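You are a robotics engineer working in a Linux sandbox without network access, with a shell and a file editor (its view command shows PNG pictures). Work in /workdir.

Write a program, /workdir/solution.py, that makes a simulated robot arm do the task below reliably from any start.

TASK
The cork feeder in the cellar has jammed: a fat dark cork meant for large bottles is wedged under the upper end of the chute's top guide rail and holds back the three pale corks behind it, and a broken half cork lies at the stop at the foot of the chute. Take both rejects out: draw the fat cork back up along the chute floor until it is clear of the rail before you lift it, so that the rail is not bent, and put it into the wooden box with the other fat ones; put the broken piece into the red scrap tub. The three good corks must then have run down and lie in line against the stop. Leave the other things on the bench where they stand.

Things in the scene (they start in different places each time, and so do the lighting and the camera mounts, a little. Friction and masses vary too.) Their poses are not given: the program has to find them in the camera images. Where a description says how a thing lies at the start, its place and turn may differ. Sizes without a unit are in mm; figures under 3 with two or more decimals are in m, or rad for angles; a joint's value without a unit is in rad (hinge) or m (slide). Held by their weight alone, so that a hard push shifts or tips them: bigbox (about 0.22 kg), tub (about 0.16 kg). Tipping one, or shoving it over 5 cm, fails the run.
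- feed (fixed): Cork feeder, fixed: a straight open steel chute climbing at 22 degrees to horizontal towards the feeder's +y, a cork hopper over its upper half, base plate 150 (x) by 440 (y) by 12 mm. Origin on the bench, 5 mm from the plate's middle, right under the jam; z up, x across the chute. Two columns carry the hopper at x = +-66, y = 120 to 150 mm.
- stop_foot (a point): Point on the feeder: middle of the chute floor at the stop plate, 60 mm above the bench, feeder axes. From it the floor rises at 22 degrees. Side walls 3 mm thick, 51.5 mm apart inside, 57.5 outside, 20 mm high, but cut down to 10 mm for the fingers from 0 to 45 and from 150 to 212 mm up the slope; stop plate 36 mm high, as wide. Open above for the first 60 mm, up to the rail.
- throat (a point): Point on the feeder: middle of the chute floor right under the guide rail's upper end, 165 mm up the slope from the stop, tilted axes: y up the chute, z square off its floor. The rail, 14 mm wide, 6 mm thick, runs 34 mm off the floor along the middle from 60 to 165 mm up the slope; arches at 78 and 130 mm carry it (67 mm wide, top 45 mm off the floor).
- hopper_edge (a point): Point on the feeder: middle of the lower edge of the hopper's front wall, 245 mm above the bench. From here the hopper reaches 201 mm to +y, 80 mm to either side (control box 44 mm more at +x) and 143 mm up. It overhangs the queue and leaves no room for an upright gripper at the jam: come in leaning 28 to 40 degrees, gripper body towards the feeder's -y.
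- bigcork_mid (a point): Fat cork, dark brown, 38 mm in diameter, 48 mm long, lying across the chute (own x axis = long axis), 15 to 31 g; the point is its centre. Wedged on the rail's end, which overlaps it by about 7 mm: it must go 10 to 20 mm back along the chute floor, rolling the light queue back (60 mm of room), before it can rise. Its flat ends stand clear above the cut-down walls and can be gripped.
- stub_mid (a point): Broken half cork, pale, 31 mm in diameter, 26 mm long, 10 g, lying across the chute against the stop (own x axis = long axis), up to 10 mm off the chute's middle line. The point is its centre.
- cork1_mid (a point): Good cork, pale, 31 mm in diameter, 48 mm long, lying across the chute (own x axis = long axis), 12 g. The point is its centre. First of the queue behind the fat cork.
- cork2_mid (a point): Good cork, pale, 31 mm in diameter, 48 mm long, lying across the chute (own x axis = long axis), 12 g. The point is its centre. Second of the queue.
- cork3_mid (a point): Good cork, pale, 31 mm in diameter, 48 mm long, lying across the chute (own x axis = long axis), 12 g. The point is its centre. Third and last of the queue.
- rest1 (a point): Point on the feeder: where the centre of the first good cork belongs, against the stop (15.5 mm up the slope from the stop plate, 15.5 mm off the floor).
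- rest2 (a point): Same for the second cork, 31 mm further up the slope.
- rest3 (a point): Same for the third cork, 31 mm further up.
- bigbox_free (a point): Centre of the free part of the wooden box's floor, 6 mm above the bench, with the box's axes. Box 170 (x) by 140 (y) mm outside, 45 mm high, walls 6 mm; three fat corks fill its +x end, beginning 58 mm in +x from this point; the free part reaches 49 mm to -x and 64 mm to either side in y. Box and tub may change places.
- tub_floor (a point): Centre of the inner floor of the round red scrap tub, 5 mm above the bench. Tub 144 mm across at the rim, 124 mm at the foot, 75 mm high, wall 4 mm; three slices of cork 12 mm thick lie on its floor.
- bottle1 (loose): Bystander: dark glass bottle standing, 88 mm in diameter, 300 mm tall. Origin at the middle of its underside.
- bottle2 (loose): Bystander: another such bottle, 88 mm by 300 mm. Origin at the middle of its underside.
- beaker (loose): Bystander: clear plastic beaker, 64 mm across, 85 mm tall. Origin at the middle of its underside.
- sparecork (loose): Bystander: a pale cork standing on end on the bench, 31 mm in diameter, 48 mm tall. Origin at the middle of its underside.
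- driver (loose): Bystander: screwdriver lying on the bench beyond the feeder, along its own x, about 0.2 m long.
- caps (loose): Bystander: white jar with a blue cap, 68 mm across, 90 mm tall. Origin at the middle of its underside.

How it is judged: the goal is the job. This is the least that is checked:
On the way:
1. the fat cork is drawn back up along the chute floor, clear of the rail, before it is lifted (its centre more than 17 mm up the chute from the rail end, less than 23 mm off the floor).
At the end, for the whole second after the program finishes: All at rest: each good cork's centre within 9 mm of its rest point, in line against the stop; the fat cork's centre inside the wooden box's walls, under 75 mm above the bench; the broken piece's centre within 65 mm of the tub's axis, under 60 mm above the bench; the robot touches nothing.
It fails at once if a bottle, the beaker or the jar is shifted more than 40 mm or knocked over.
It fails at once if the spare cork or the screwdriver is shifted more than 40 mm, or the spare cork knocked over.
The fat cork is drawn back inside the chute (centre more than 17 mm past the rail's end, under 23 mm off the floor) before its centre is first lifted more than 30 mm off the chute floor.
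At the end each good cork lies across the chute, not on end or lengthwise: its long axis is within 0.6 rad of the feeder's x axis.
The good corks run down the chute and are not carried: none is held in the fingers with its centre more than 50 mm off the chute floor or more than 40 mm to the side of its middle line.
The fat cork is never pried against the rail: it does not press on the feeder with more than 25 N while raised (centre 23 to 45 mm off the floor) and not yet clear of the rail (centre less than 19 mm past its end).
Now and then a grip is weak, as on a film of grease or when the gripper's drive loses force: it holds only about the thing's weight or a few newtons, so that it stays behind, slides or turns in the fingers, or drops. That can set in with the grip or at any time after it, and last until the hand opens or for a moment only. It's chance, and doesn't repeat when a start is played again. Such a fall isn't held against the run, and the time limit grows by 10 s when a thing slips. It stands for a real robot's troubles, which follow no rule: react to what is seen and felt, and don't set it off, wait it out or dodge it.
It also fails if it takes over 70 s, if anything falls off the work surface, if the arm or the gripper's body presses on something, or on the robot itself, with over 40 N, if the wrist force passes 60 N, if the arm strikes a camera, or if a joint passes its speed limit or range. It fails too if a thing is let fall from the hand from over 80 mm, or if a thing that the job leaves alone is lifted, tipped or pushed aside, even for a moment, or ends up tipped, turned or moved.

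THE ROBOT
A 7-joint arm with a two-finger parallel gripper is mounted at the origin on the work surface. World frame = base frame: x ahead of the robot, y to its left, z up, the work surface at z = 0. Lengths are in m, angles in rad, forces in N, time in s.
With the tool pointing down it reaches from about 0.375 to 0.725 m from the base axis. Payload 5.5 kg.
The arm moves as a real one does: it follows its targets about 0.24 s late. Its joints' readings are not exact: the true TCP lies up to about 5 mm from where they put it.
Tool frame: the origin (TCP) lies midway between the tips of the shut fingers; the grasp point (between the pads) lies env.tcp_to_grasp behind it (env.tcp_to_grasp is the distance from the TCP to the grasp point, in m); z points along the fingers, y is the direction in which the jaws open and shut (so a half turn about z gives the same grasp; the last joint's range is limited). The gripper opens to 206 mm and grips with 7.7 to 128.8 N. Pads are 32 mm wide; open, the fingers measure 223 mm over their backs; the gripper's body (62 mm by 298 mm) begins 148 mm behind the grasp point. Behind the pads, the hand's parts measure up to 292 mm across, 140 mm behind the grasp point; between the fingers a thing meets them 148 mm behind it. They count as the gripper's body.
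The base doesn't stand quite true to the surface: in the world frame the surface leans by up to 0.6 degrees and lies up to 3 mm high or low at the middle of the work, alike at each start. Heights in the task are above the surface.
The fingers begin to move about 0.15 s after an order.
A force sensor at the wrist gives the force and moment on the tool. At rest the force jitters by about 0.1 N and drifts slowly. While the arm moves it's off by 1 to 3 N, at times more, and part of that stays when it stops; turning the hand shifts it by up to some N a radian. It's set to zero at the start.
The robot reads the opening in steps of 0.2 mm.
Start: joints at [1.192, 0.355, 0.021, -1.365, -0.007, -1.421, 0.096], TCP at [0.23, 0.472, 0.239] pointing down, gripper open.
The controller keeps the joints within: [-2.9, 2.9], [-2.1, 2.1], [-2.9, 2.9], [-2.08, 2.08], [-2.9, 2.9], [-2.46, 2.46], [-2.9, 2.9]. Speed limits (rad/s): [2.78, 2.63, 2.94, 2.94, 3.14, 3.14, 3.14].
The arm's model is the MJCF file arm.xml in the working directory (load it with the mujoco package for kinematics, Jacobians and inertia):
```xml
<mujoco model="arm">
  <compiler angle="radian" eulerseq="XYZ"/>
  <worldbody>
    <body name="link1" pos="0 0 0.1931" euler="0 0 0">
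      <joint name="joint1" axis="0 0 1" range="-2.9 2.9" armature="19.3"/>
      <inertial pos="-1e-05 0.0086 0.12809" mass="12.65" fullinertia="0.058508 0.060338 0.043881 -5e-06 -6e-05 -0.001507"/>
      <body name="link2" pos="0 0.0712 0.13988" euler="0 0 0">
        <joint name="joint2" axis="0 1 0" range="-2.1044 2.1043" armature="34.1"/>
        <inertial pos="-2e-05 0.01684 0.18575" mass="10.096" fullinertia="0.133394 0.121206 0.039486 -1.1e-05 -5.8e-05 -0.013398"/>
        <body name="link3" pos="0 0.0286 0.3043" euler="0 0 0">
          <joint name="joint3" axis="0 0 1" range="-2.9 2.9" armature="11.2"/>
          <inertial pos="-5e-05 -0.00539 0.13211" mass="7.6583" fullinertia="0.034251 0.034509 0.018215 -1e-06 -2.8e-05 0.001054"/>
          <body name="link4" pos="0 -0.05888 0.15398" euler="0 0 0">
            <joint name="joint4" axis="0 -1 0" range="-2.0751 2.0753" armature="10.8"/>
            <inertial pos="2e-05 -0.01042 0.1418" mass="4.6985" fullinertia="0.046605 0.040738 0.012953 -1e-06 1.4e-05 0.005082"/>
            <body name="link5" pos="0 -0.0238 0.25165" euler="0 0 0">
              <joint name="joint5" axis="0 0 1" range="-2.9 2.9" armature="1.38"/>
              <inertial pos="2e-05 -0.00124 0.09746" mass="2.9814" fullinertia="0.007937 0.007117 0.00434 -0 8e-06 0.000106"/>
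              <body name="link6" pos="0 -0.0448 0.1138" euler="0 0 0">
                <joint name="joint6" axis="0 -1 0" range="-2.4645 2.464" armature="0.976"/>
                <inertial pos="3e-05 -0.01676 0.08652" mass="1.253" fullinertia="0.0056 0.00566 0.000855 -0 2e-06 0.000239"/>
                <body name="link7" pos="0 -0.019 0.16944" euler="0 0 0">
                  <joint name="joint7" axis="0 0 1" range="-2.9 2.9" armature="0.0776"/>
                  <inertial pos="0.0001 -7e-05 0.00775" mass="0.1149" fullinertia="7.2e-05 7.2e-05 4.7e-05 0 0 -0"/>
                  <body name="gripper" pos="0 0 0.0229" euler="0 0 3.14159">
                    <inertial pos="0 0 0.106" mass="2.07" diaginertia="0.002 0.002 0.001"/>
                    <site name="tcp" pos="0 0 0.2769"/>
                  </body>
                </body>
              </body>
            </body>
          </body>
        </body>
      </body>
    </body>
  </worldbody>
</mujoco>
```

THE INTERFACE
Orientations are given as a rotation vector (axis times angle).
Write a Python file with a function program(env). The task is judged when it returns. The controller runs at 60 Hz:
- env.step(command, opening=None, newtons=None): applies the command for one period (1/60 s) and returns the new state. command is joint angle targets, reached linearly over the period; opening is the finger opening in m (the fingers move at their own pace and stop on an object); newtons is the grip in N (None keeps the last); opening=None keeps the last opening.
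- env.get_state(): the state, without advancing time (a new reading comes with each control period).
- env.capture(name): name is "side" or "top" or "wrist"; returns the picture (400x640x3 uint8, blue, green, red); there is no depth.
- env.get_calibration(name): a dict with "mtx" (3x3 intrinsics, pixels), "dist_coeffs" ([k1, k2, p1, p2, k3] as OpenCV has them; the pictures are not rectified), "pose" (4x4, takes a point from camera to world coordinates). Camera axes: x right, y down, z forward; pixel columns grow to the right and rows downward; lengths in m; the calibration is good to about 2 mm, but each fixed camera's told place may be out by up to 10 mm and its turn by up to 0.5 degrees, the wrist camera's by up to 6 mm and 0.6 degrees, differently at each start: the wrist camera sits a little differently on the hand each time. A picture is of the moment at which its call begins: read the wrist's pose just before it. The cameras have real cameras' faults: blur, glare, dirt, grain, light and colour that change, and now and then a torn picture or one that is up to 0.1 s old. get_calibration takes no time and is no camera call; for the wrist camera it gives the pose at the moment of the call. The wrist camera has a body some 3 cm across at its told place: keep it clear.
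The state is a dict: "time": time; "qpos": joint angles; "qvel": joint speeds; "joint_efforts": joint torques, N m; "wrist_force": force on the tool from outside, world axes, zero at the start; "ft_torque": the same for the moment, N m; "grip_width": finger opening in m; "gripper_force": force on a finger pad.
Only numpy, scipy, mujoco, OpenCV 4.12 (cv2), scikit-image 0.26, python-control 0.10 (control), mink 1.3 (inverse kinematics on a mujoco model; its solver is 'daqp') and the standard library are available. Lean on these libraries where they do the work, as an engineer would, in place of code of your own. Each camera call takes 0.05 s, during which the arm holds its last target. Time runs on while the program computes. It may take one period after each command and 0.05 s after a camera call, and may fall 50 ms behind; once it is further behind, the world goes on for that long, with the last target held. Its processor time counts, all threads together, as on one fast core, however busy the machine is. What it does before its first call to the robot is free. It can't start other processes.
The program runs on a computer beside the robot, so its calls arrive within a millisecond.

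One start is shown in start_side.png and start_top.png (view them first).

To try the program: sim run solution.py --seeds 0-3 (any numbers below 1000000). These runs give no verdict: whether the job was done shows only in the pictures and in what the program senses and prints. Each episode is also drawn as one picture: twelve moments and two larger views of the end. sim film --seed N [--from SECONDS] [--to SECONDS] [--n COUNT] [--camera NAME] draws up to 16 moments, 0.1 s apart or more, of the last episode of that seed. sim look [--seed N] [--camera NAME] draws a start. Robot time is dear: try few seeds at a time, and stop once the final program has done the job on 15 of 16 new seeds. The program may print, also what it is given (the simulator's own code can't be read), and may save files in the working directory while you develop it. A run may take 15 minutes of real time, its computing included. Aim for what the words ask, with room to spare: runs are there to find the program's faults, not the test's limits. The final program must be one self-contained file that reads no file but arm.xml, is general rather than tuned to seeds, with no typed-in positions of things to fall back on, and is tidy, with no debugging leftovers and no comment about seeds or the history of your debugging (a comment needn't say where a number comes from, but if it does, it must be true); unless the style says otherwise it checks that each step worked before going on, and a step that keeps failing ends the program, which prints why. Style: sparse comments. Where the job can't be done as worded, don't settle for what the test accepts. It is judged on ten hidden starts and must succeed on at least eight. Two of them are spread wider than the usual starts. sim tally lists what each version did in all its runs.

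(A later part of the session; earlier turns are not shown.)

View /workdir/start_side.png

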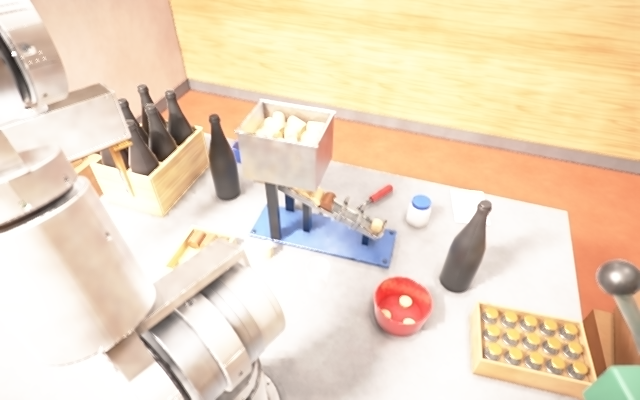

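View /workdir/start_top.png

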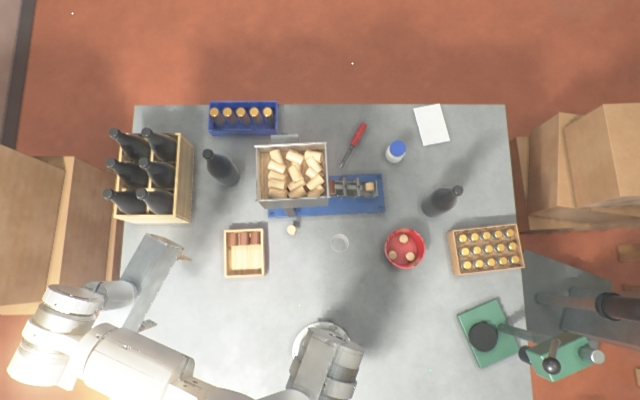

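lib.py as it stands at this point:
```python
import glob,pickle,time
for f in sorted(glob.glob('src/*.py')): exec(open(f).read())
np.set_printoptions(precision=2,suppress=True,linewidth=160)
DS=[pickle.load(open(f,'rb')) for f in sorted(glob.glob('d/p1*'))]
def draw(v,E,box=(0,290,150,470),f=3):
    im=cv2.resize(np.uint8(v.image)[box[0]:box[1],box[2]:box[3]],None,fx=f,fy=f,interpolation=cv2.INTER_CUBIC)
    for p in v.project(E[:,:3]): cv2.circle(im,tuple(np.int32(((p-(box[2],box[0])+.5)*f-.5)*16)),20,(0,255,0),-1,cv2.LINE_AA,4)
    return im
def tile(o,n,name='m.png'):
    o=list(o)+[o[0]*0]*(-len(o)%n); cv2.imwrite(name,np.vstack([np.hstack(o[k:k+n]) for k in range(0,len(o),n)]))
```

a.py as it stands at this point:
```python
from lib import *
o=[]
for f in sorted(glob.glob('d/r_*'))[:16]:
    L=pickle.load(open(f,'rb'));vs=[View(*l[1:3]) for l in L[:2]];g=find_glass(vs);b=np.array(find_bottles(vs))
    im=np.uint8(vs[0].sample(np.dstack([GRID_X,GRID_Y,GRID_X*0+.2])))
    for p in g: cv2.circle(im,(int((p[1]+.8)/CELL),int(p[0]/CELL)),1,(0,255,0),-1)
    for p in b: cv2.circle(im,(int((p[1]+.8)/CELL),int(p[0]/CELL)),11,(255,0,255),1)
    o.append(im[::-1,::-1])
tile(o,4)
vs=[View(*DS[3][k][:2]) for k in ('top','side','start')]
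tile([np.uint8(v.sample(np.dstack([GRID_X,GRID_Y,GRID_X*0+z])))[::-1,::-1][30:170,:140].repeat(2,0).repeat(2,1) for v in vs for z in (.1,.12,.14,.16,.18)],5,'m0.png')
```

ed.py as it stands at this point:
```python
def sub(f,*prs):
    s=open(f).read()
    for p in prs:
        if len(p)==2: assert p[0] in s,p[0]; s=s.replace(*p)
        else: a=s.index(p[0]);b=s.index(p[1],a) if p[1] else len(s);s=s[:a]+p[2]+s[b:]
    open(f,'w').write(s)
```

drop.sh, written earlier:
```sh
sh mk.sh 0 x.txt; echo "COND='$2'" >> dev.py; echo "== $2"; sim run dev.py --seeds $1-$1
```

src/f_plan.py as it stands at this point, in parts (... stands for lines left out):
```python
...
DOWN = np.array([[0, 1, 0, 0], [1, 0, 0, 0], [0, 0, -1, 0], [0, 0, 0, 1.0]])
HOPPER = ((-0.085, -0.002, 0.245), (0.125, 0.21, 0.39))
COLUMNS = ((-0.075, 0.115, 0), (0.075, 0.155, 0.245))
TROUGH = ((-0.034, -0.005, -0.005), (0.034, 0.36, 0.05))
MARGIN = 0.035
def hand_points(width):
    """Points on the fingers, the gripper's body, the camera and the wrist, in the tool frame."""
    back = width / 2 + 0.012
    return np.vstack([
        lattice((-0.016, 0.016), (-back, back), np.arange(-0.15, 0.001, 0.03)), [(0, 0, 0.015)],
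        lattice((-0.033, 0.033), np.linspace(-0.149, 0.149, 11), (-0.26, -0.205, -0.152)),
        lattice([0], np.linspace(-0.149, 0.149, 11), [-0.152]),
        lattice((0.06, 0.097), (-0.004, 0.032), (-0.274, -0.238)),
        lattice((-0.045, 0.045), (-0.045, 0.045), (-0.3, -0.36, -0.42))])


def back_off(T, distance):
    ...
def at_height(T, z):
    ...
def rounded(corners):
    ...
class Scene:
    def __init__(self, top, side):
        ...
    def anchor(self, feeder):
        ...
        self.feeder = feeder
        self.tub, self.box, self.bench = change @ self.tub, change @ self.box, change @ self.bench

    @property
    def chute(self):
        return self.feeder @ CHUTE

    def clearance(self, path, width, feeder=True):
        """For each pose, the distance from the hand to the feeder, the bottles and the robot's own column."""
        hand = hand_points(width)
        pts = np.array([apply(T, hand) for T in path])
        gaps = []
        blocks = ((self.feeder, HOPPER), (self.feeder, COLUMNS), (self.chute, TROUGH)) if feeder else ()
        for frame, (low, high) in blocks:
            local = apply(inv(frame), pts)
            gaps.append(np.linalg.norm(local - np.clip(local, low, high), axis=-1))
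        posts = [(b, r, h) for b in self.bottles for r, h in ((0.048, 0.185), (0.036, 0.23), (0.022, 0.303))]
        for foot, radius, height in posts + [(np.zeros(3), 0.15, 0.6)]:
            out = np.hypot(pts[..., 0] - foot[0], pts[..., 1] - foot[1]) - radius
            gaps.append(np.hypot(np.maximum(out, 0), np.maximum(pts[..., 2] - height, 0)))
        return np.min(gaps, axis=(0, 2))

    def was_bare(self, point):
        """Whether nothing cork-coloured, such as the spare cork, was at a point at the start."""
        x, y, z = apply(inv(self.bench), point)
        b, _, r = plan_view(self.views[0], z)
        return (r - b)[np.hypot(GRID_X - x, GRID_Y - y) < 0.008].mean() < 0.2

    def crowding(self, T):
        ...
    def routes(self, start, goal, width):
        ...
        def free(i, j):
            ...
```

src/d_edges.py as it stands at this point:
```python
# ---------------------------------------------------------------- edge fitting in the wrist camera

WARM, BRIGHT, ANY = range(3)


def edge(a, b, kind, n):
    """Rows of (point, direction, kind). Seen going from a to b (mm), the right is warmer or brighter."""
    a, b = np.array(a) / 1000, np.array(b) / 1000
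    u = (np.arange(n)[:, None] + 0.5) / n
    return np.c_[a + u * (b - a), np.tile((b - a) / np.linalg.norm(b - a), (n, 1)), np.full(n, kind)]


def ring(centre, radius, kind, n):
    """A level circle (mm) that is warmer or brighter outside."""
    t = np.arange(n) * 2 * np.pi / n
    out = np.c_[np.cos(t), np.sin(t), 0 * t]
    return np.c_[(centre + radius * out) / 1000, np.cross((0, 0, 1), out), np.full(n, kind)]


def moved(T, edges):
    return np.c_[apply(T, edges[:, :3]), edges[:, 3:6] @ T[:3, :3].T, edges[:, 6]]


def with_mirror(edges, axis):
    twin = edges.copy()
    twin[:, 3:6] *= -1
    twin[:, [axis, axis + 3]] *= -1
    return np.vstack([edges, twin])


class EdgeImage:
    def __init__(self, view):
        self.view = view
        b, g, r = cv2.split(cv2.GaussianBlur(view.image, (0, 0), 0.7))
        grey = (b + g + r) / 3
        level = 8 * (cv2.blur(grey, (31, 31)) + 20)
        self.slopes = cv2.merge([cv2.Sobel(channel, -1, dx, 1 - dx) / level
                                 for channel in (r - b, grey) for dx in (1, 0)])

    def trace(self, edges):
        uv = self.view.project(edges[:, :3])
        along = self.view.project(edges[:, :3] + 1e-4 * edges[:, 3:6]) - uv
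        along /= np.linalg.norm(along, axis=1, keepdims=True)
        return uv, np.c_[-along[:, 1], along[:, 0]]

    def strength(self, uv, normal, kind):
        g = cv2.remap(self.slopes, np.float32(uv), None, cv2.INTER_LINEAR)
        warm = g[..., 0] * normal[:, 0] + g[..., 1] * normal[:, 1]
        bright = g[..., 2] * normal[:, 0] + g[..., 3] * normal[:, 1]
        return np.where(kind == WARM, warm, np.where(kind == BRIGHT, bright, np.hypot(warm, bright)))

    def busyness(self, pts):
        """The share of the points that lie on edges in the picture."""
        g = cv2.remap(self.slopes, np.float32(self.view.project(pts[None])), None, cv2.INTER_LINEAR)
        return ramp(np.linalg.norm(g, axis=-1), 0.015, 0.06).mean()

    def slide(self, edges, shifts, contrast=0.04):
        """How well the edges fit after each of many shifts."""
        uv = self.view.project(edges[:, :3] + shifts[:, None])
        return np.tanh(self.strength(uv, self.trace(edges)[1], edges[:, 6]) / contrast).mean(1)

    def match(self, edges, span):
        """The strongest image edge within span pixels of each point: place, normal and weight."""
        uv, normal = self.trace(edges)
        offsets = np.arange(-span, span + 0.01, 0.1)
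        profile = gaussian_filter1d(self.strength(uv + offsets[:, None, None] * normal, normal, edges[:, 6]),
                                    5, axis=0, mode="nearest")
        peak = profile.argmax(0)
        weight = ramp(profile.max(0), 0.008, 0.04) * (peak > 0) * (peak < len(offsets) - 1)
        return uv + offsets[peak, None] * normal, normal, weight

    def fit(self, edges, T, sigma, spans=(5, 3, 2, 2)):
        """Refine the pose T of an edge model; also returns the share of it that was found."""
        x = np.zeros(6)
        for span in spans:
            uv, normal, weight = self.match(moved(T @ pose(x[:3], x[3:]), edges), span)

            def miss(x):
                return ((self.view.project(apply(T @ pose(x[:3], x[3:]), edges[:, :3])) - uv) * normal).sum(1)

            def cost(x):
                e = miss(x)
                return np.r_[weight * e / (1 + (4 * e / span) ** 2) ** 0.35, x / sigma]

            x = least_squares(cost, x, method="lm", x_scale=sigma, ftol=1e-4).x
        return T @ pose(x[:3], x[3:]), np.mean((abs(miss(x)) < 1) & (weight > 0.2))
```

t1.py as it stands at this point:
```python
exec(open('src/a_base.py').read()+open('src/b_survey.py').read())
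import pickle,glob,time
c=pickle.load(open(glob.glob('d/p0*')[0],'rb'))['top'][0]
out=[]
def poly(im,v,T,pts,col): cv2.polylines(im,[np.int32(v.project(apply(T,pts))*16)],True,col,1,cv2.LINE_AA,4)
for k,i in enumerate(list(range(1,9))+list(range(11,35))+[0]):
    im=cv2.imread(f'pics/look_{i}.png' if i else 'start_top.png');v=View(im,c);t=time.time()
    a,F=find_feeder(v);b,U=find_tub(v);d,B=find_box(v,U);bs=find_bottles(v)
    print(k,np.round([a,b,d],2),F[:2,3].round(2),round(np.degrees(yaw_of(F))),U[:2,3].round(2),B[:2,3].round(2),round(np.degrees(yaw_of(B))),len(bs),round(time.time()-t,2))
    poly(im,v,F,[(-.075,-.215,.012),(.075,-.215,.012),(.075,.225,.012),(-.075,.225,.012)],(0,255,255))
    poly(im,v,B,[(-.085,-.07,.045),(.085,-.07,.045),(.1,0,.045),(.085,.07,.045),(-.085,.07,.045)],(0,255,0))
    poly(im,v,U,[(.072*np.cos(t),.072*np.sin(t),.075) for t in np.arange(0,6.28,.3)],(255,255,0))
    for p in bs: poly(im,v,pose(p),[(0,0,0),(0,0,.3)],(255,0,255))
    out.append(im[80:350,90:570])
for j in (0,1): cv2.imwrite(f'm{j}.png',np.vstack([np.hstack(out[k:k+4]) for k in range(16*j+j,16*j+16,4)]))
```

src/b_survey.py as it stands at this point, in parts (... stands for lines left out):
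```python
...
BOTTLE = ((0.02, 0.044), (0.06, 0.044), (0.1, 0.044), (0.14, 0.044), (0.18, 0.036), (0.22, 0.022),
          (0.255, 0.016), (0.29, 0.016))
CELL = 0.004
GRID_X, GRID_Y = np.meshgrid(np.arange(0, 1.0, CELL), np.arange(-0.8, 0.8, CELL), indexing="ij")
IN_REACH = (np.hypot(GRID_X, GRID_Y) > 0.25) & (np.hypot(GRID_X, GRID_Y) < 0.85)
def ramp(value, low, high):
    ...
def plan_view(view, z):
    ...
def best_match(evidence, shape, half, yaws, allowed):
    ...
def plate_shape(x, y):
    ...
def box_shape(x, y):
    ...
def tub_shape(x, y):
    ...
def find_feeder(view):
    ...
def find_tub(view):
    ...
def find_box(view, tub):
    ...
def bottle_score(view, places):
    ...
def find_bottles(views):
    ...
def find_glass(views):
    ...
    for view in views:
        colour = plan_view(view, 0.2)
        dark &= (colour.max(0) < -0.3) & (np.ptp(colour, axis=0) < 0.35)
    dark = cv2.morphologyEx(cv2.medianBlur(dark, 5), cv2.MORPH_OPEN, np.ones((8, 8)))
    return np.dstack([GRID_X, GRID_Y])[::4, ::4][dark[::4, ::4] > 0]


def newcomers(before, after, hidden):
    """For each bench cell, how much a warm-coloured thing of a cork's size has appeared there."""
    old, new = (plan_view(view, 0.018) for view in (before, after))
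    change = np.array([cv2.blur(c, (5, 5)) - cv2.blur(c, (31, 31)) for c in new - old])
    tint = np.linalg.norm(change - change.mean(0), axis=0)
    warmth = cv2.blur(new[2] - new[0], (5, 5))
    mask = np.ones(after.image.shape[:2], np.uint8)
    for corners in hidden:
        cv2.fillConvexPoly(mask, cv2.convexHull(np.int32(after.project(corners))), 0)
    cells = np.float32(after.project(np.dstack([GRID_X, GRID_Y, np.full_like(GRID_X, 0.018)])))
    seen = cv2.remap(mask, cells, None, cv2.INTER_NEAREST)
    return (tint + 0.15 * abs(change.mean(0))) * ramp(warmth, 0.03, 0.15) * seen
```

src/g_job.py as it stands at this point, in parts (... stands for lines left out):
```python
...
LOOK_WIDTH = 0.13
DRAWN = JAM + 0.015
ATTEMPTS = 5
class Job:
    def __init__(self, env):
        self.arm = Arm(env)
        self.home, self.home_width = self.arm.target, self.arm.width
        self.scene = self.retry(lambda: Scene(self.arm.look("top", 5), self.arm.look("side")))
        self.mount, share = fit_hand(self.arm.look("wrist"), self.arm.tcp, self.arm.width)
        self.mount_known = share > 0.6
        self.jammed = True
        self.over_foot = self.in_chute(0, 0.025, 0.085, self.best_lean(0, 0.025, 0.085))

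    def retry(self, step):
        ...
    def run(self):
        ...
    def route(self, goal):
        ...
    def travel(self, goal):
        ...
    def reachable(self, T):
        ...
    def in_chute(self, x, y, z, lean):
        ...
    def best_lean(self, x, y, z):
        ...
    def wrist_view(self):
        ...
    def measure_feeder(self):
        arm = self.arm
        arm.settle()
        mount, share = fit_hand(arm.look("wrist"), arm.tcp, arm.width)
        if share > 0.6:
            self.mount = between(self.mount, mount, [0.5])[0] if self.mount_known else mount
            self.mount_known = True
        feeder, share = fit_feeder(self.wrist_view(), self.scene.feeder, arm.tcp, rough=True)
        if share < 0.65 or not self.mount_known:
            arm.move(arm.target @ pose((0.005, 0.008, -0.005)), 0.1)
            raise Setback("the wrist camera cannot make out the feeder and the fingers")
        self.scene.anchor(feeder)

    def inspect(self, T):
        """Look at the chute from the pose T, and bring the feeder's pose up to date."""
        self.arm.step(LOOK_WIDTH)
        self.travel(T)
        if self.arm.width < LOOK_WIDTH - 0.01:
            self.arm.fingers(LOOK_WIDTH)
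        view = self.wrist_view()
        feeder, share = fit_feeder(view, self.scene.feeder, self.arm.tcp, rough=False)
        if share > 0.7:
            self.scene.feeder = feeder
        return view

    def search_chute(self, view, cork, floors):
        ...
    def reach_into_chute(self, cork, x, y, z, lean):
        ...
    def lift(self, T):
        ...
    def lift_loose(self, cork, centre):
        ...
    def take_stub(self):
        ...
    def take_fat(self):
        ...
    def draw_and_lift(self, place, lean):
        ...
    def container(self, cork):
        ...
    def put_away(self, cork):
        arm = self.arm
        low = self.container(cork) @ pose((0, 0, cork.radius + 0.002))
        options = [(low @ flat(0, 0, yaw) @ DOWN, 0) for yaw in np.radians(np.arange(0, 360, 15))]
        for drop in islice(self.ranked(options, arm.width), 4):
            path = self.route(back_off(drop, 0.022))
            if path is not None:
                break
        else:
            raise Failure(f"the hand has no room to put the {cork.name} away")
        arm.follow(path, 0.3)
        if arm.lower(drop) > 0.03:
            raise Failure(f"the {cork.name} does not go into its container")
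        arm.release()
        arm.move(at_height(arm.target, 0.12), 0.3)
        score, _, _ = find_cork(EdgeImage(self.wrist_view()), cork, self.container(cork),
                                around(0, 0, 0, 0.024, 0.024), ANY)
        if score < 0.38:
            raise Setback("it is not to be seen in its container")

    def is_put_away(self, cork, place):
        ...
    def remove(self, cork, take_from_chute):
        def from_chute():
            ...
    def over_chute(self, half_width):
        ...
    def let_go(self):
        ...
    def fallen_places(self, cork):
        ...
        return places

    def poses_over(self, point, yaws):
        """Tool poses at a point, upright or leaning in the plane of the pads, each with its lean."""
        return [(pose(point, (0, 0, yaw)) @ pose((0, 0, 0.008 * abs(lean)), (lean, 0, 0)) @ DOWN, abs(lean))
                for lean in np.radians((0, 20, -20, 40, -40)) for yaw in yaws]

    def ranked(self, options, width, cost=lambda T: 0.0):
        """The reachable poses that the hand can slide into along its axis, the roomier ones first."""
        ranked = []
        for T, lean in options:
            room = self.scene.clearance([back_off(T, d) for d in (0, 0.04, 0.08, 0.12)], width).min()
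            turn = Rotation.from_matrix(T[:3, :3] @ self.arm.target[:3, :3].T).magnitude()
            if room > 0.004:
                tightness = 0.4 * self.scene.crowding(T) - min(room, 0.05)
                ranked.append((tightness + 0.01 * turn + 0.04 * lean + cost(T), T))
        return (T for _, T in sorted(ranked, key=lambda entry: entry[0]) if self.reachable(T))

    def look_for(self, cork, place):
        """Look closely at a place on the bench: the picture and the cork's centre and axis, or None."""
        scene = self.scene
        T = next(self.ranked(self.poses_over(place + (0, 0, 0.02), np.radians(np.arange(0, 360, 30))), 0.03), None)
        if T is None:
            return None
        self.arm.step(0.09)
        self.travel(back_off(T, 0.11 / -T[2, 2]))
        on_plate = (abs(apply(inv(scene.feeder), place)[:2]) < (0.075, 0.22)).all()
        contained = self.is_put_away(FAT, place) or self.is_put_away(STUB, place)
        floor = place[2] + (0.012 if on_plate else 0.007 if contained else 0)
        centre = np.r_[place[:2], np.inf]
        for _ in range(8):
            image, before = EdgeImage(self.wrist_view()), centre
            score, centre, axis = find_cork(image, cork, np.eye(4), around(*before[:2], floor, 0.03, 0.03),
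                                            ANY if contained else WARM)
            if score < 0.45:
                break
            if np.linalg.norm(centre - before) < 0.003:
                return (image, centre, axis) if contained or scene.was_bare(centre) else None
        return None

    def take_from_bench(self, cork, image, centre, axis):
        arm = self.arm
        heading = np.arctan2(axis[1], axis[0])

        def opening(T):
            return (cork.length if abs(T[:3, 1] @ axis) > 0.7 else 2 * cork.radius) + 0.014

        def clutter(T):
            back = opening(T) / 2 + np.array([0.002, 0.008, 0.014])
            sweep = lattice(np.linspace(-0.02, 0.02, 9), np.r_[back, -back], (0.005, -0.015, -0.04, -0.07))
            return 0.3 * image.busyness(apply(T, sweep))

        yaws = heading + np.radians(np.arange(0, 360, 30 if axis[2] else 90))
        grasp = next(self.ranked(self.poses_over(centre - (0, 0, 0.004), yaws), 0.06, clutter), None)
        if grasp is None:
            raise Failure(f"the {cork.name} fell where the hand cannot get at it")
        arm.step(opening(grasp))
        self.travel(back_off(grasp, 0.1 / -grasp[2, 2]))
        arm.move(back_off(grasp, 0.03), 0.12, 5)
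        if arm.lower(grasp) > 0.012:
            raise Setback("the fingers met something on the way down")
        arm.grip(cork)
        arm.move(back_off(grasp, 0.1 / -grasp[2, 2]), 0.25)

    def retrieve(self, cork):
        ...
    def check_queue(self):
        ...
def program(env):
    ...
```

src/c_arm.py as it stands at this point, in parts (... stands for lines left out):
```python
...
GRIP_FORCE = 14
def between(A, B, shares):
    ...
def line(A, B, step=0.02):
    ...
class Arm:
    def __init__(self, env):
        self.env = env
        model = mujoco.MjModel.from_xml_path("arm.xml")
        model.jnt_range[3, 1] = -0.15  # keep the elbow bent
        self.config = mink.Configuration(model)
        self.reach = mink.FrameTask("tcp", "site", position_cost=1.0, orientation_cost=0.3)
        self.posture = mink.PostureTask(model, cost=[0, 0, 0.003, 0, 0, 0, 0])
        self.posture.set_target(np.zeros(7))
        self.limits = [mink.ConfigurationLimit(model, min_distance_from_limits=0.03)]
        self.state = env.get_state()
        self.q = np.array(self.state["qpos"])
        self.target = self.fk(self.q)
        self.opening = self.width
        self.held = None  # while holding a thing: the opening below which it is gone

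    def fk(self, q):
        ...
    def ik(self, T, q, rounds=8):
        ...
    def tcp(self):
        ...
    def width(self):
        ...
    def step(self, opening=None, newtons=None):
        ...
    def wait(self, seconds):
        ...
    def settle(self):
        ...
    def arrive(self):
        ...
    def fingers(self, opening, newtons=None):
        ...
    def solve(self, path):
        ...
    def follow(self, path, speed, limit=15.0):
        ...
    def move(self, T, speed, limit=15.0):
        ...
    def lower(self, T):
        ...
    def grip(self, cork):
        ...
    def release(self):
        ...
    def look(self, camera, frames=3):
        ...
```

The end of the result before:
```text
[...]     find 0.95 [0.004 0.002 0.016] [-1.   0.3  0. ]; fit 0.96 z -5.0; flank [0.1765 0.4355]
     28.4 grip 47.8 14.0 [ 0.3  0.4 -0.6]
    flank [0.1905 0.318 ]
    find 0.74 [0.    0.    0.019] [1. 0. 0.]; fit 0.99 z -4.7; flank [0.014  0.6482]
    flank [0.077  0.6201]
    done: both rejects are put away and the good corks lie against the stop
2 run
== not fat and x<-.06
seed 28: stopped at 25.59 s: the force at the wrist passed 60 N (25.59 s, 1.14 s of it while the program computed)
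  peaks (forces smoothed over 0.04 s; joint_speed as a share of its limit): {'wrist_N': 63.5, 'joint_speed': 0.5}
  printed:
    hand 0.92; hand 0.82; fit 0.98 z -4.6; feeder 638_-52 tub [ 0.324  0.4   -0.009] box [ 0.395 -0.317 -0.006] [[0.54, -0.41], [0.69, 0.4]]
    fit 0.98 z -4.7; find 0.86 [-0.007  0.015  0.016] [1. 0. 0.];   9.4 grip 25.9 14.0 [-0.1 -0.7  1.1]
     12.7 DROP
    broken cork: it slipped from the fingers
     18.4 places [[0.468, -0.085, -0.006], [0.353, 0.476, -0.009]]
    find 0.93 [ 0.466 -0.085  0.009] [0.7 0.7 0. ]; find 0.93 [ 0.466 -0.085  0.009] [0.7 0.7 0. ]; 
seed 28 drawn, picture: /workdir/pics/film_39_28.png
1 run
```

```bash
cd /workdir; sim film --seed 28 --from 21.5 --to 25.6 --n 12 --camera wrist
```

View /workdir/pics/film_39_28.png

```text
picture: /workdir/pics/part_2_28.png
```

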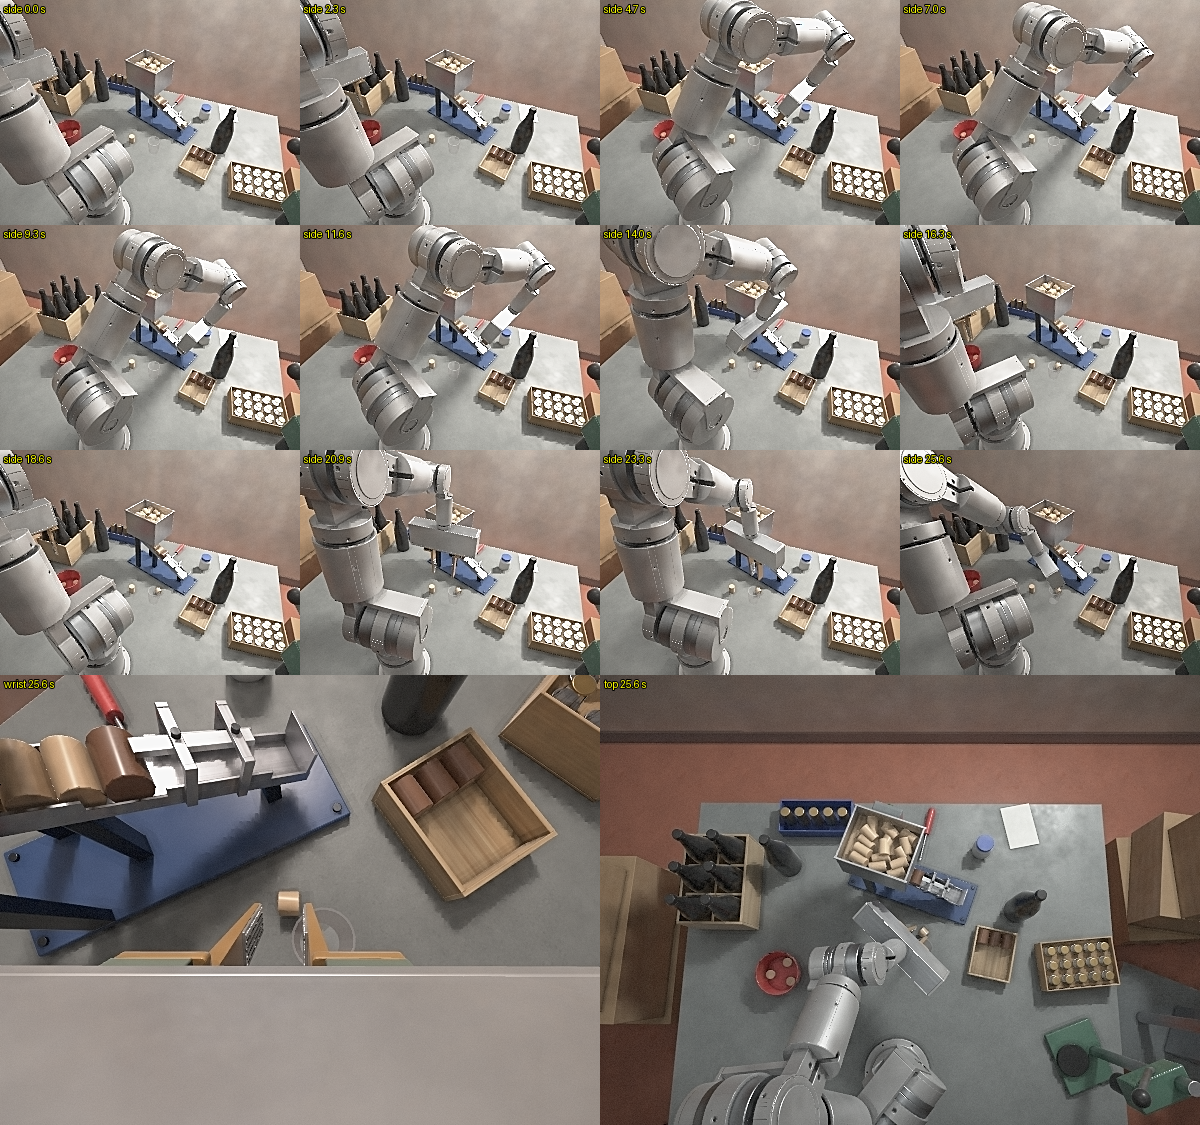

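```bash
cd /workdir; cat >> src/e_models.py <<'E'
def find_bystanders(views, near, reach=0.15):
    """The beaker, the jar and the spare cork, if they stand near a point of the bench: (foot, radius, height)."""
    flip = np.array([1, 1, 1, -1, -1, -1, 1])
    beaker = np.vstack([ring((0, 0, 85), 29, BRIGHT, 20), ring((0, 0, 85), 33, BRIGHT, 20) * flip])
    jar, spare = ring((0, 0, 90), 30, WARM, 20), ring((0, 0, 48), 15.5, WARM, 16) * flip
    images, feet = [EdgeImage(view) for view in views], around(*near, reach, reach, 0.0025)
    found = []
    for rim, radius, height, contrast in ((beaker, 0.033, 0.086, 0.02), (jar, 0.035, 0.091, 0.2), (spare, 0.016, 0.049, 0.1)):
        score = np.max([image.slide(rim, feet, contrast) for image in images], axis=0)
        if score.max() > LEAST:
            found.append((feet[score.argmax()], radius, height, score.max()))
    return found


E
cat > a.py <<'E'
from lib import *
import lib
lib.LEAST=0
o=[]
for f in sorted(glob.glob('d/r_*')):
    L=[l for l in pickle.load(open(f,'rb')) if l[0]=='wrist']
    for l in [L[0]]+([L[-1]] if '638_-52' in f else []):
        v=View(*l[1:3]);t=time.time();r=[b for p in ((-.2,-.02,0),(.17,-.18,0)) for b in find_bystanders([v],apply(l[3],p))]
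        print(f,np.array([b[3] for b in r]),round(time.time()-t,2))
        E=np.vstack([np.zeros((1,7))]+[moved(pose(b[0]),ring((0,0,b[2]*1e3),b[1]*1e3,0,12)) for b in r if b[3]>.3]);o.append(draw(v,E,(40,280,100,500),1))
tile(o,5)
E
python a.py
```

View /workdir/m.png

```text
d/r_488_-11.pkl [0.37 0.25 0.85 0.4  0.25 0.73] 0.23
d/r_494_-47.pkl [0.42 0.17 0.37 0.37 0.23 0.72] 0.18
d/r_499_140.pkl [0.33 0.22 0.89 0.33 0.23 0.57] 0.17
d/r_507_67.pkl [0.37 0.2  0.52 0.37 0.22 0.41] 0.17
d/r_524_-26.pkl [0.53 0.17 0.67 0.33 0.8  0.63] 0.18
d/r_532_-21.pkl [0.38 0.2  0.84 0.33 0.22 0.74] 0.17
d/r_532_60.pkl [0.58 0.25 0.79 0.33 0.21 0.57] 0.18
d/r_546_-27.pkl [0.45 0.19 0.84 0.35 0.21 0.46] 0.18
d/r_556_-11.pkl [0.28 0.16 0.63 0.33 0.68 0.68] 0.18
d/r_569_63.pkl [0.31 0.07 0.64 0.29 0.13 0.48] 0.22
d/r_584_115.pkl [0.5  0.2  0.73 0.3  0.25 0.44] 0.18
d/r_586_84.pkl [0.27 0.19 0.57 0.38 0.2  0.52] 0.2
d/r_589_59.pkl [0.36 0.12 0.8  0.31 0.25 0.52] 0.18
d/r_598_10.pkl [0.61 0.21 0.91 0.39 0.25 0.52] 0.19
d/r_614_74.pkl [0.25 0.21 0.88 0.39 0.23 0.63] 0.18
d/r_625_-47.pkl [0.44 0.2  0.86 0.32 0.41 0.71] 0.2
d/r_634_3.pkl [0.32 0.12 0.69 0.27 0.21 0.52] 0.18
d/r_638_-52.pkl [0.42 0.12 0.79 0.34 0.18 0.43] 0.2
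d/r_638_-52.pkl [0.48 0.17 0.78 0.32 0.09 0.22] 0.19
d/r_640_30.pkl [0.33 0.29 0.85 0.34 0.24 0.72] 0.19
d/r_640_50.pkl [0.31 0.18 0.77 0.43 0.25 0.64] 0.18
d/r_640_6.pkl [0.25 0.17 0.29 0.33 0.25 0.68] 0.17
d/r_641_-97.pkl [0.6  0.18 0.5  0.38 0.68 0.54] 0.17
d/r_692_-65.pkl [0.29 0.19 0.52 0.38 0.83 0.57] 0.16
Traceback (most recent call last):
  File "/workdir/a.py", line 7, in <module>
    for l in [L[0]]+([L[-1]] if '638_-52' in f else []):
              ~^^^
IndexError: list index out of range
```

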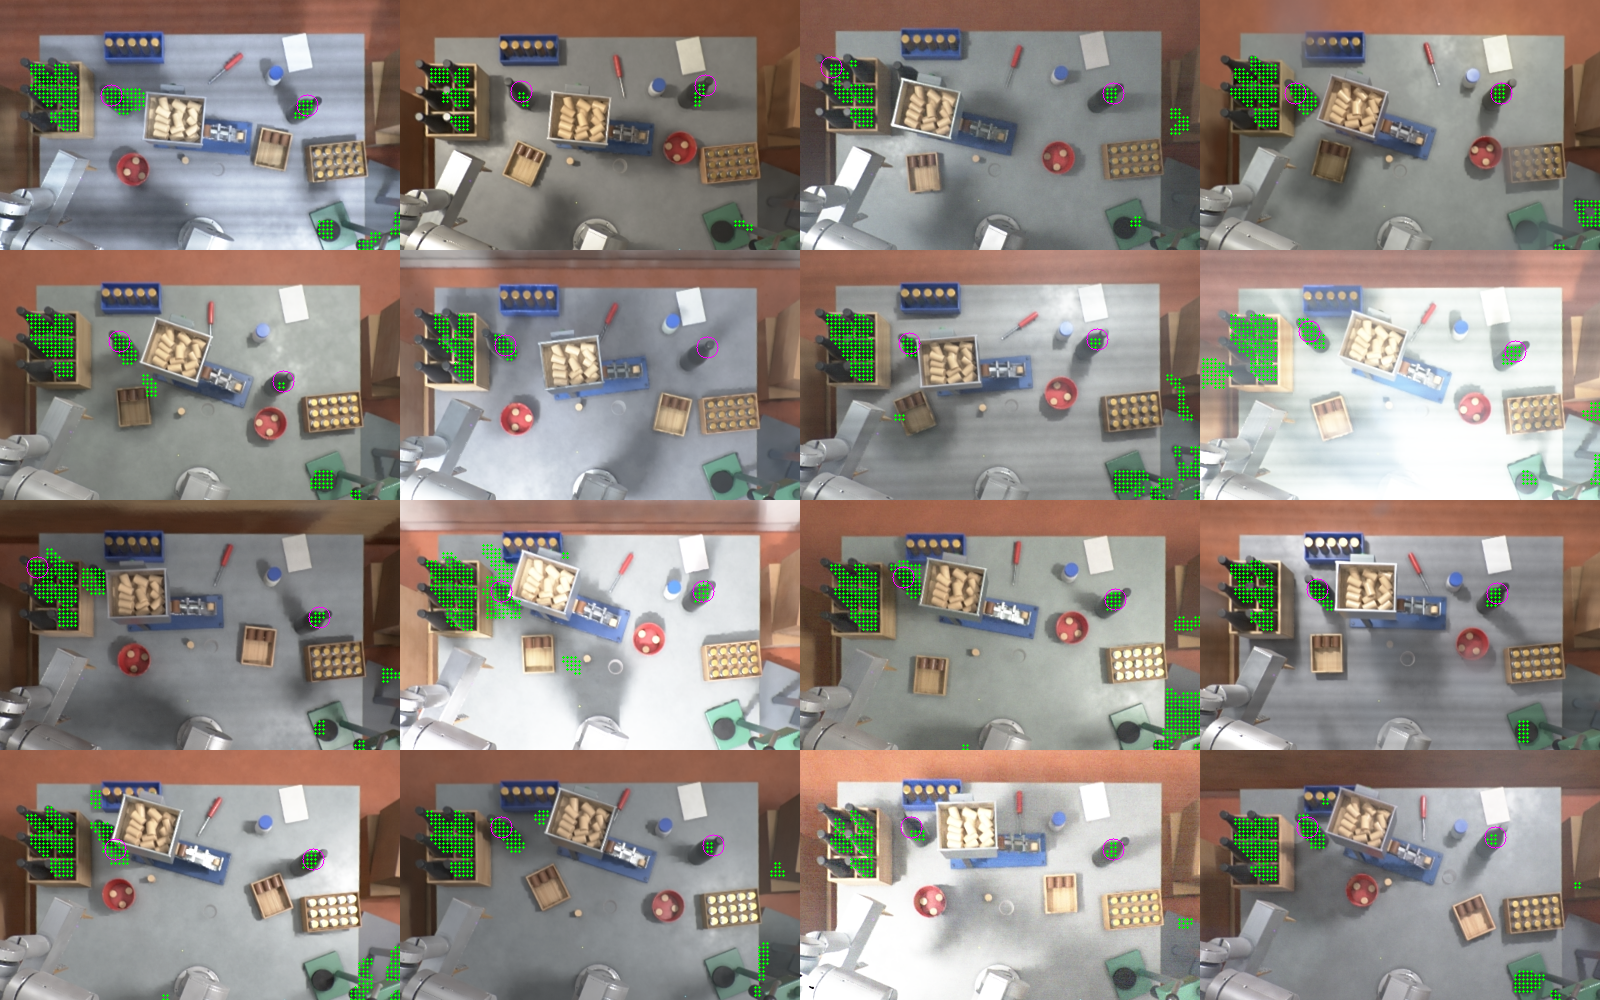

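```bash
cd /workdir; rm -f d/r_None.pkl; python - <<'E'
from ed import sub
sub('src/e_models.py',("def find_bystanders",None,'''def bystander_models():
    """Edge model of the top, its contrast, the radius and the height of the beaker, the jar and the spare cork."""
    flip = np.array([1, 1, 1, -1, -1, -1, 1])
    rim = np.vstack([ring((0, 0, 85), 28, BRIGHT, 16), ring((0, 0, 85), 34, BRIGHT, 16) * flip])
    return [(rim, 0.012, 0.033, 0.086), (ring((0, 0, 90), 30, WARM, 12), 0.15, 0.035, 0.091),
            (ring((0, 0, 48), 15.5, WARM, 12) * flip, 0.06, 0.017, 0.049)]


'''))
sub('src/f_plan.py',("    def was_bare",'''    def bystanders(self, close_views):
        """(foot, radius, height) of the small standing things, each where the most views agree on it."""
        feet = apply(self.bench, np.dstack([GRID_X, GRID_Y, 0 * GRID_X])[50:215, 75:310])
        free = np.linalg.norm(feet - self.tub[:3, 3], axis=-1) > 0.08
        for frame, half in ((self.feeder, (0.09, 0.24)), (self.box, (0.1, 0.085))):
            free &= (abs(apply(inv(frame), feet)[..., :2]) > half).any(-1)
        spots = feet.reshape(-1, 3)
        images = [(EdgeImage(self.views[0]), apply(inv(self.bench), spots), 3, 2), (EdgeImage(self.views[1]), spots, 9, 1)]
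        images += [(EdgeImage(view), spots, 1, 1) for view in close_views]
        found = []
        for top, contrast, radius, height in bystander_models():
            total = 0
            for image, shifts, slack, weight in images:
                score = image.slide(top, shifts, contrast).reshape(free.shape)
                total = total + weight * (0.2 * score + 0.8 * cv2.dilate(score, np.ones((slack, slack))))
            found.append((spots[np.where(free, total, -1).argmax()], radius, height))
        return found

    def was_bare'''))
sub('src/d_edges.py',("        uv = self.view.project(edges[:, :3] + shifts[:, None])\n","    def match",'''        normal = self.trace(edges)[1]
        strengths = [self.strength(self.view.project(edges[:, :3] + some[:, None]), normal, edges[:, 6])
                     for some in np.array_split(shifts, len(shifts) // 2000 + 1)]
        return np.tanh(np.vstack(strengths) / contrast).mean(1)

'''))
E
cat > a.py <<'E'
from lib import *
o=[]
for f in sorted(glob.glob('d/r_*')):
    A=pickle.load(open(f,'rb'));l=[l for l in A if l[0]=='wrist'][0]
    s=Scene(*[View(*a[1:3]) for a in A[:2]]);v=View(*l[1:3]);s.anchor(fit_feeder(v,s.feeder,l[4],True)[0]);t=time.time();r=s.bystanders([v]);t=time.time()-t
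    E=np.vstack([moved(pose(b[0]),ring((0,0,b[2]*1e3),b[1]*1e3,0,10)) for b in r]);o.append(np.hstack([draw(v,E,(70,270,120,320),1),draw(s.views[0],moved(inv(s.bench),E[::2]),(100,300,240,440),1)]))
print(t);tile(o,5)
E
python a.py && echo ok
```

View /workdir/m.png

```text
0.4128696918487549
ok
```

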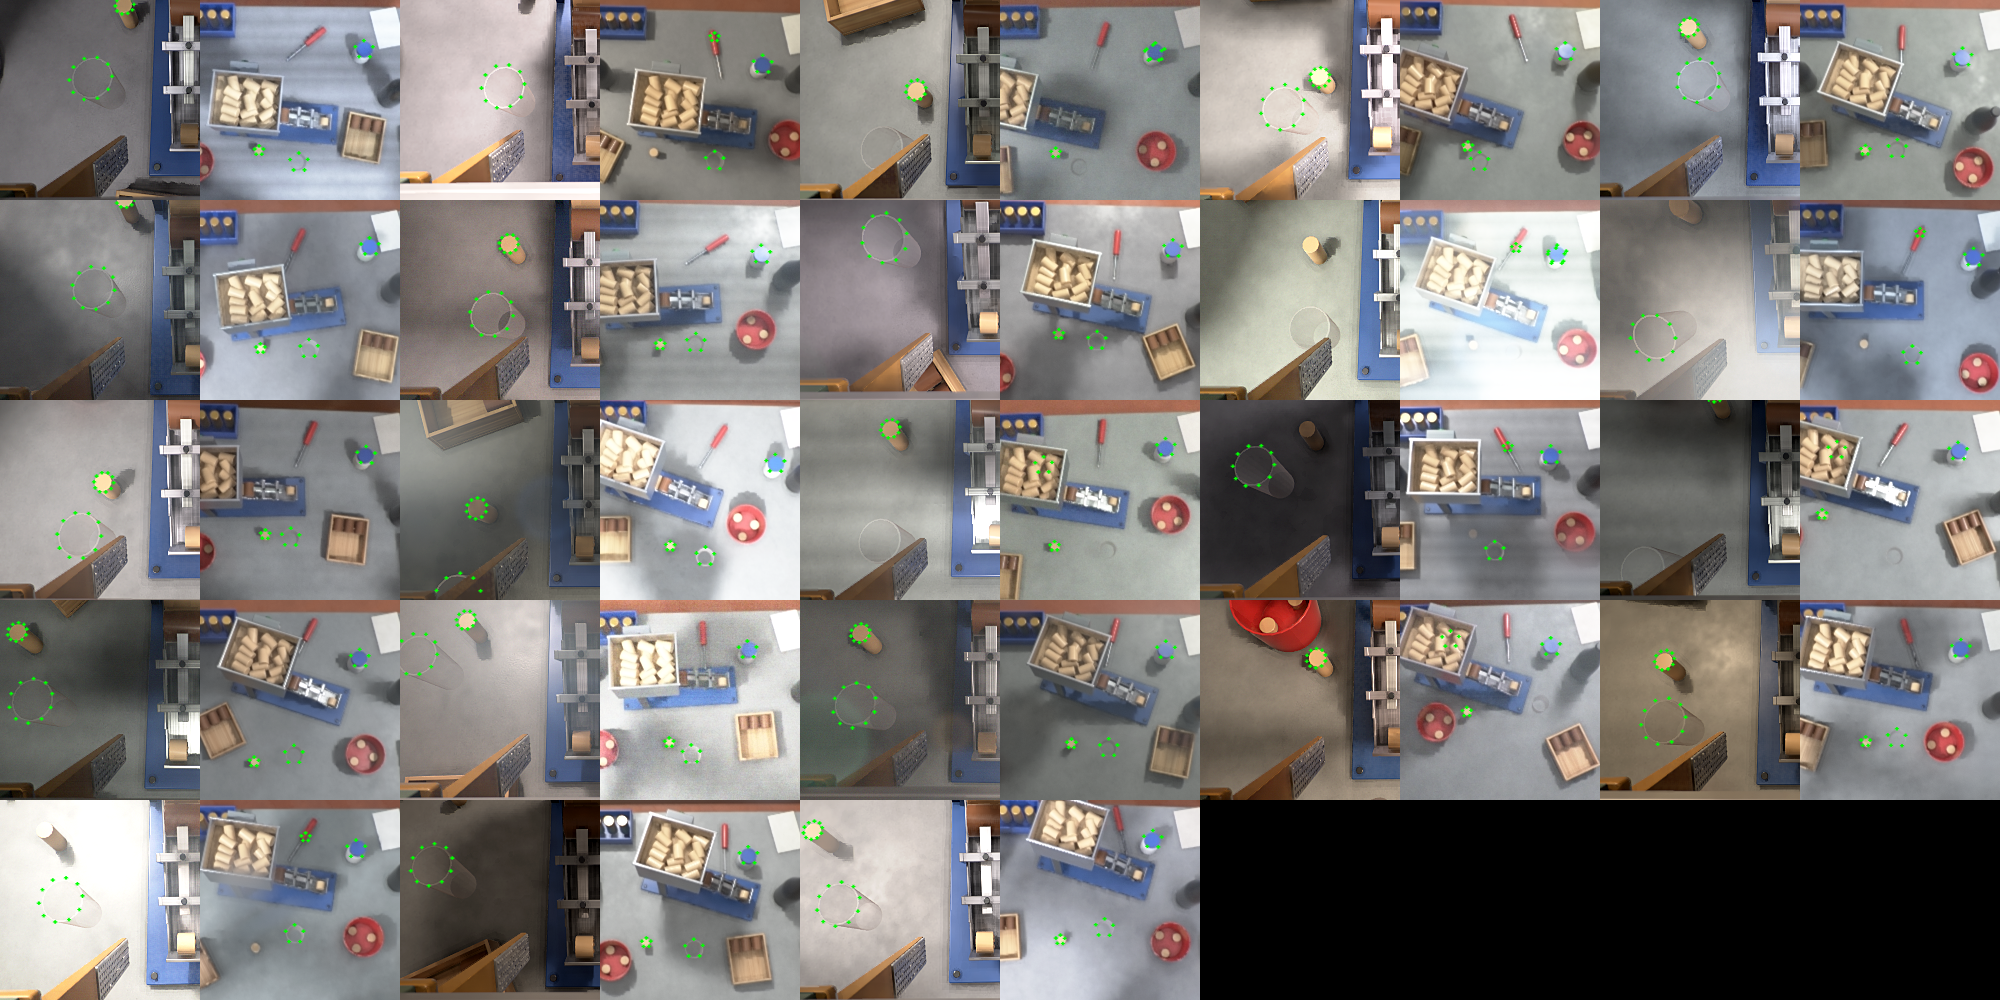

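```bash
cd /workdir; python - <<'E'
from ed import sub
sub('src/f_plan.py',
("        feet = apply(self.bench, np","        found = []",'''        near = np.ix_(abs(GRID_X[:, 0] - point[0]) < 0.25, abs(GRID_Y[0] - point[1]) < 0.25)
        cells = np.dstack([GRID_X, GRID_Y, 0 * GRID_X])[near]
        feet = apply(self.bench, cells)
        free = np.linalg.norm(feet - self.tub[:3, 3], axis=-1) > 0.08
        for frame, half in ((self.feeder, (0.09, 0.24)), (self.box, (0.1, 0.085))):
            free &= (abs(apply(inv(frame), feet)[..., :2]) > half).any(-1)
        free &= unhidden(self.views[0], cells + (0, 0, 0.06), [apply(self.feeder, lattice(*zip(*HOPPER)))])
        images = [(EdgeImage(self.views[0]), cells, 3, 2), (EdgeImage(self.views[1]), feet, 9, 1)]
        images += [(EdgeImage(view), feet, 1, 1) for view in close_views]
'''),("def bystanders(self, close_views)","def bystanders(self, point, close_views)"),
("of the small standing things, each where the most views agree on it.","for the two likeliest places of each small standing thing near a fallen cork."),
("image.slide(top, shifts, contrast)","image.slide(top, shifts.reshape(-1, 3), contrast)"),
("            found.append((spots","        return found",'''            total[~free | (np.linalg.norm((feet - point)[..., :2], axis=-1) < radius + 0.005)] = 0
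            for _ in range(2):
                foot = feet.reshape(-1, 3)[total.argmax()]
                if total.max() > 0.9:
                    found.append((foot, radius, height))
                total[np.linalg.norm(feet - foot, axis=-1) < 0.07] = 0
'''),
("feeder=True):","feeder=True, posts=()):"),
("        posts = [(b, r, h)","            out =",'''        bottles = [(b, r, h) for b in self.bottles for r, h in ((0.048, 0.185), (0.036, 0.23), (0.022, 0.303))]
        for foot, radius, height in (*bottles, *posts, (np.zeros(3), 0.15, 0.6)):
'''),
("the bottles and the robot's own column","the bottles, the robot and other posts"),
("lattice((-0.016, 0.016), (-back, back)","lattice((-0.016, 0, 0.016), (-back, -width / 2, width / 2, back)"))
sub('src/b_survey.py',("    mask = np.ones(after",None,'''    seen = unhidden(after, np.dstack([GRID_X, GRID_Y, np.full_like(GRID_X, 0.018)]), hidden)
    return (tint + 0.15 * abs(change.mean(0))) * ramp(warmth, 0.03, 0.15) * seen


'''),("def newcomers",'''def unhidden(view, pts, solids):
    """Which points lie, in the picture, outside some solids given by their corners."""
    mask = np.ones(view.image.shape[:2], np.uint8)
    for corners in solids:
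        cv2.fillConvexPoly(mask, cv2.convexHull(np.int32(view.project(corners))), 0)
    return cv2.remap(mask, np.float32(view.project(pts)), None, cv2.INTER_NEAREST) > 0


def newcomers'''))
sub('src/g_job.py',
("        feeder, share = fit_feeder(self.wrist_view(), self.scene.feeder, arm.tcp, rough=True)","        view = self.wrist_view()\n        feeder, share = fit_feeder(view, self.scene.feeder, arm.tcp, rough=True)"),
("        self.scene.anchor(feeder)\n","        self.scene.anchor(feeder)\n        self.first_view = view\n"),
("        self.jammed = True\n","        self.first_view = None\n        self.jammed = True\n"),
("def ranked(self, options, width, cost=lambda T: 0.0)","def ranked(self, options, width, cost=lambda T: 0.0, posts=())"),
("(0, 0.04, 0.08, 0.12)], width).min()","(0, 0.04, 0.08, 0.12)], width(T), posts=posts).min()"),
("self.ranked(options, arm.width)","self.ranked(options, lambda T: arm.width)"),
("        T = next(self.ranked(self.poses_over(place","        if T is None",'''        options = self.poses_over(place + (0, 0, 0.02), np.radians(np.arange(0, 360, 30)))
        T = next(self.ranked(options, lambda T: 0.03), None)
'''),
("        grasp = next(","        if grasp is None",'''        posts = self.scene.bystanders(centre, (self.first_view, image.view))
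        if not self.is_put_away(STUB, centre):
            posts.append((self.scene.tub[:3, 3], 0.066, 0.075))
        grasp = next(self.ranked(self.poses_over(centre - (0, 0, 0.004), yaws), opening, clutter, posts), None)
'''),("0.3 * image.busyness","0.1 * image.busyness"),("if room > 0.004","if room > 0.002"),
("arm.move(back_off(grasp, 0.03), 0.12, 5)","arm.move(back_off(grasp, 0.03), 0.07, 5)"),
("self.travel(back_off(grasp, 0.1 / -grasp[2, 2]))","above = back_off(grasp, 0.11 / -grasp[2, 2])\n        self.travel(above)"),("arm.move(back_off(grasp, 0.1 / -grasp[2, 2]), 0.25)","arm.move(above, 0.15)"))
sub('src/c_arm.py',("        model.jnt_range[3, 1] = -0.15  # keep the elbow bent","        model.jnt_range[2], model.jnt_range[3, 1] = (-1, 1), -0.15  # keep the elbow up and bent"))
E
python t2.py | tail; sh drop.sh 28 'not fat and x<-.06'; sh drop.sh 30 'fat and x<-.1'; sh drop.sh 29 'not fat and x<-.1'
```

```text
47 2 there is no clear way to [0.73 0.   0.19] [0.73 0.03] 7.0 [0.41 0.37] [ 0.38 -0.35] [-0.19 -0.39  0.  ]
77 0 the hand has no room at the chute [ 0.72 -0.13] 1.0 [0.29 0.2 ] [ 0.49 -0.28] [ 0.03 -0.39  0.  ]
142 0 the hand has no room at the chute [ 0.72 -0.11] -0.0 [ 0.51 -0.36] [0.34 0.23] [-0.14 -0.37  0.  ]
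[[ 31.9    0.23   0.     1.01   0.02  14.82]
 [ 32.74   0.26  10.1    1.1    0.02  23.5 ]
 [ 34.43   0.43  22.     1.3    0.02  42.98]
 [ 36.55   1.48  22.     1.79   0.5   86.48]
 [ 37.12   1.89  22.     1.86   0.75 116.14]]
== not fat and x<-.06
seed 28: ran (68.08 s, 1.62 s of it while the program computed)
  peaks (forces smoothed over 0.04 s; joint_speed as a share of its limit): {'wrist_N': 9.32, 'joint_speed': 0.5}
  printed:
    hand 0.91; hand 0.84; fit 0.98 z -4.6; feeder 638_-51 tub [ 0.324  0.4   -0.009] box [ 0.395 -0.317 -0.006] [[0.54, -0.41], [0.69, 0.4]]
    fit 0.98 z -4.6; find 0.87 [-0.007  0.015  0.016] [1. 0. 0.];   9.4 grip 25.9 14.0 [-0.1 -0.6  1.1]
    broken cork: it slipped from the fingers
    fit 0.97 z -4.7; find 0.85 [-0.007  0.015  0.016] [1. 0. 0.];  17.4 grip 25.9 14.0 [ 0.2 -0.6  0.9]
     20.7 DROP
    broken cork: it slipped from the fingers
     26.4 places [[0.472, -0.097, -0.006], [0.349, 0.472, -0.009]]
    find 0.87 [ 0.47  -0.093  0.009] [1.  0.3 0. ]; find 0.88 [ 0.47  -0.095  0.009] [1.  0.3 0. ];  35.9 grip 31.0 14.0 [-0.2  0.   1. ]
    find 0.81 [0.006 0.006 0.013] [0. 0. 1.]; fit 0.95 z -4.3; flank [0.1825 0.1225]
     53.8 grip 47.8 14.0 [-0.7 -2.1  1.6]
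    flank [0.1905 0.1522]
    find 0.60 [0.002 0.    0.019] [0.9 0.5 0. ]; fit 0.97 z -4.8; flank [0.015  0.5019]
    flank [0.0765 0.415 ]
    done: both rejects are put away and the good corks lie against the stop
seed 28 drawn, picture: /workdir/pics/film_40_28.png
1 run
== fat and x<-.1
seed 30: ran (40.79 s, 1.64 s of it while the program computed)
  peaks (forces smoothed over 0.04 s; joint_speed as a share of its limit): {'wrist_N': 3.14, 'joint_speed': 0.37}
  printed:
    hand 0.84; hand 0.81; fit 1.00 z -4.1; feeder 605_11 tub [ 0.406 -0.314 -0.006] box [ 0.308  0.358 -0.006] [[0.58, -0.46], [0.64, 0.38]]
    fit 1.00 z -4.1; find 0.84 [-0.007  0.013  0.013] [0. 0. 1.];   9.4 grip 25.9 14.0 [-0.1 -0.4  1. ]
    find 0.94 [ 0.002 -0.002  0.016] [1. 0. 0.]; fit 0.81 z -4.3; flank [0.1775 0.666 ]
     24.2 grip 47.8 14.0 [-0.3 -0.  -0.5]
    flank [0.192  0.6877]
     29.8 DROP
    fat cork: it slipped from the fingers
     35.0 places [[0.449, -0.09, -0.005], [0.364, 0.33, -0.006], [0.41, -0.322, -0.006]]
    find 0.84 [ 0.445 -0.084  0.014] [0.5 0.9 0. ]; find 0.83 [ 0.445 -0.084  0.014] [0.5 0.9 0. ]; stopped: the fat cork fell where the hand cannot get at it
seed 30 drawn, picture: /workdir/pics/film_41_30.png
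1 run
== not fat and x<-.1
seed 29: stopped at 25.59 s: the force at the wrist passed 60 N (25.59 s, 1.61 s of it while the program computed)
  peaks (forces smoothed over 0.04 s; joint_speed as a share of its limit): {'wrist_N': 70.51, 'joint_speed': 0.41}
  printed:
    hand 0.91; hand 0.89; fit 0.99 z -3.3; feeder 620_-77 tub [ 0.356  0.338 -0.005] box [ 0.448 -0.366 -0.007] [[0.54, -0.57], [0.65, 0.34]]
    fit 0.98 z -3.1; find 0.88 [0.009 0.016 0.016] [1. 0. 0.];   9.7 grip 25.9 14.0 [-0.  -0.2  1.2]
     13.3 DROP
    broken cork: it slipped from the fingers
     18.8 places [[0.436, -0.082, -0.006]]
    find 0.96 [ 0.434 -0.08   0.007] [0. 0. 1.]; find 0.97 [ 0.434 -0.078  0.007] [0. 0. 1.]; 
seed 29 drawn, picture: /workdir/pics/film_42_29.png
1 run
```

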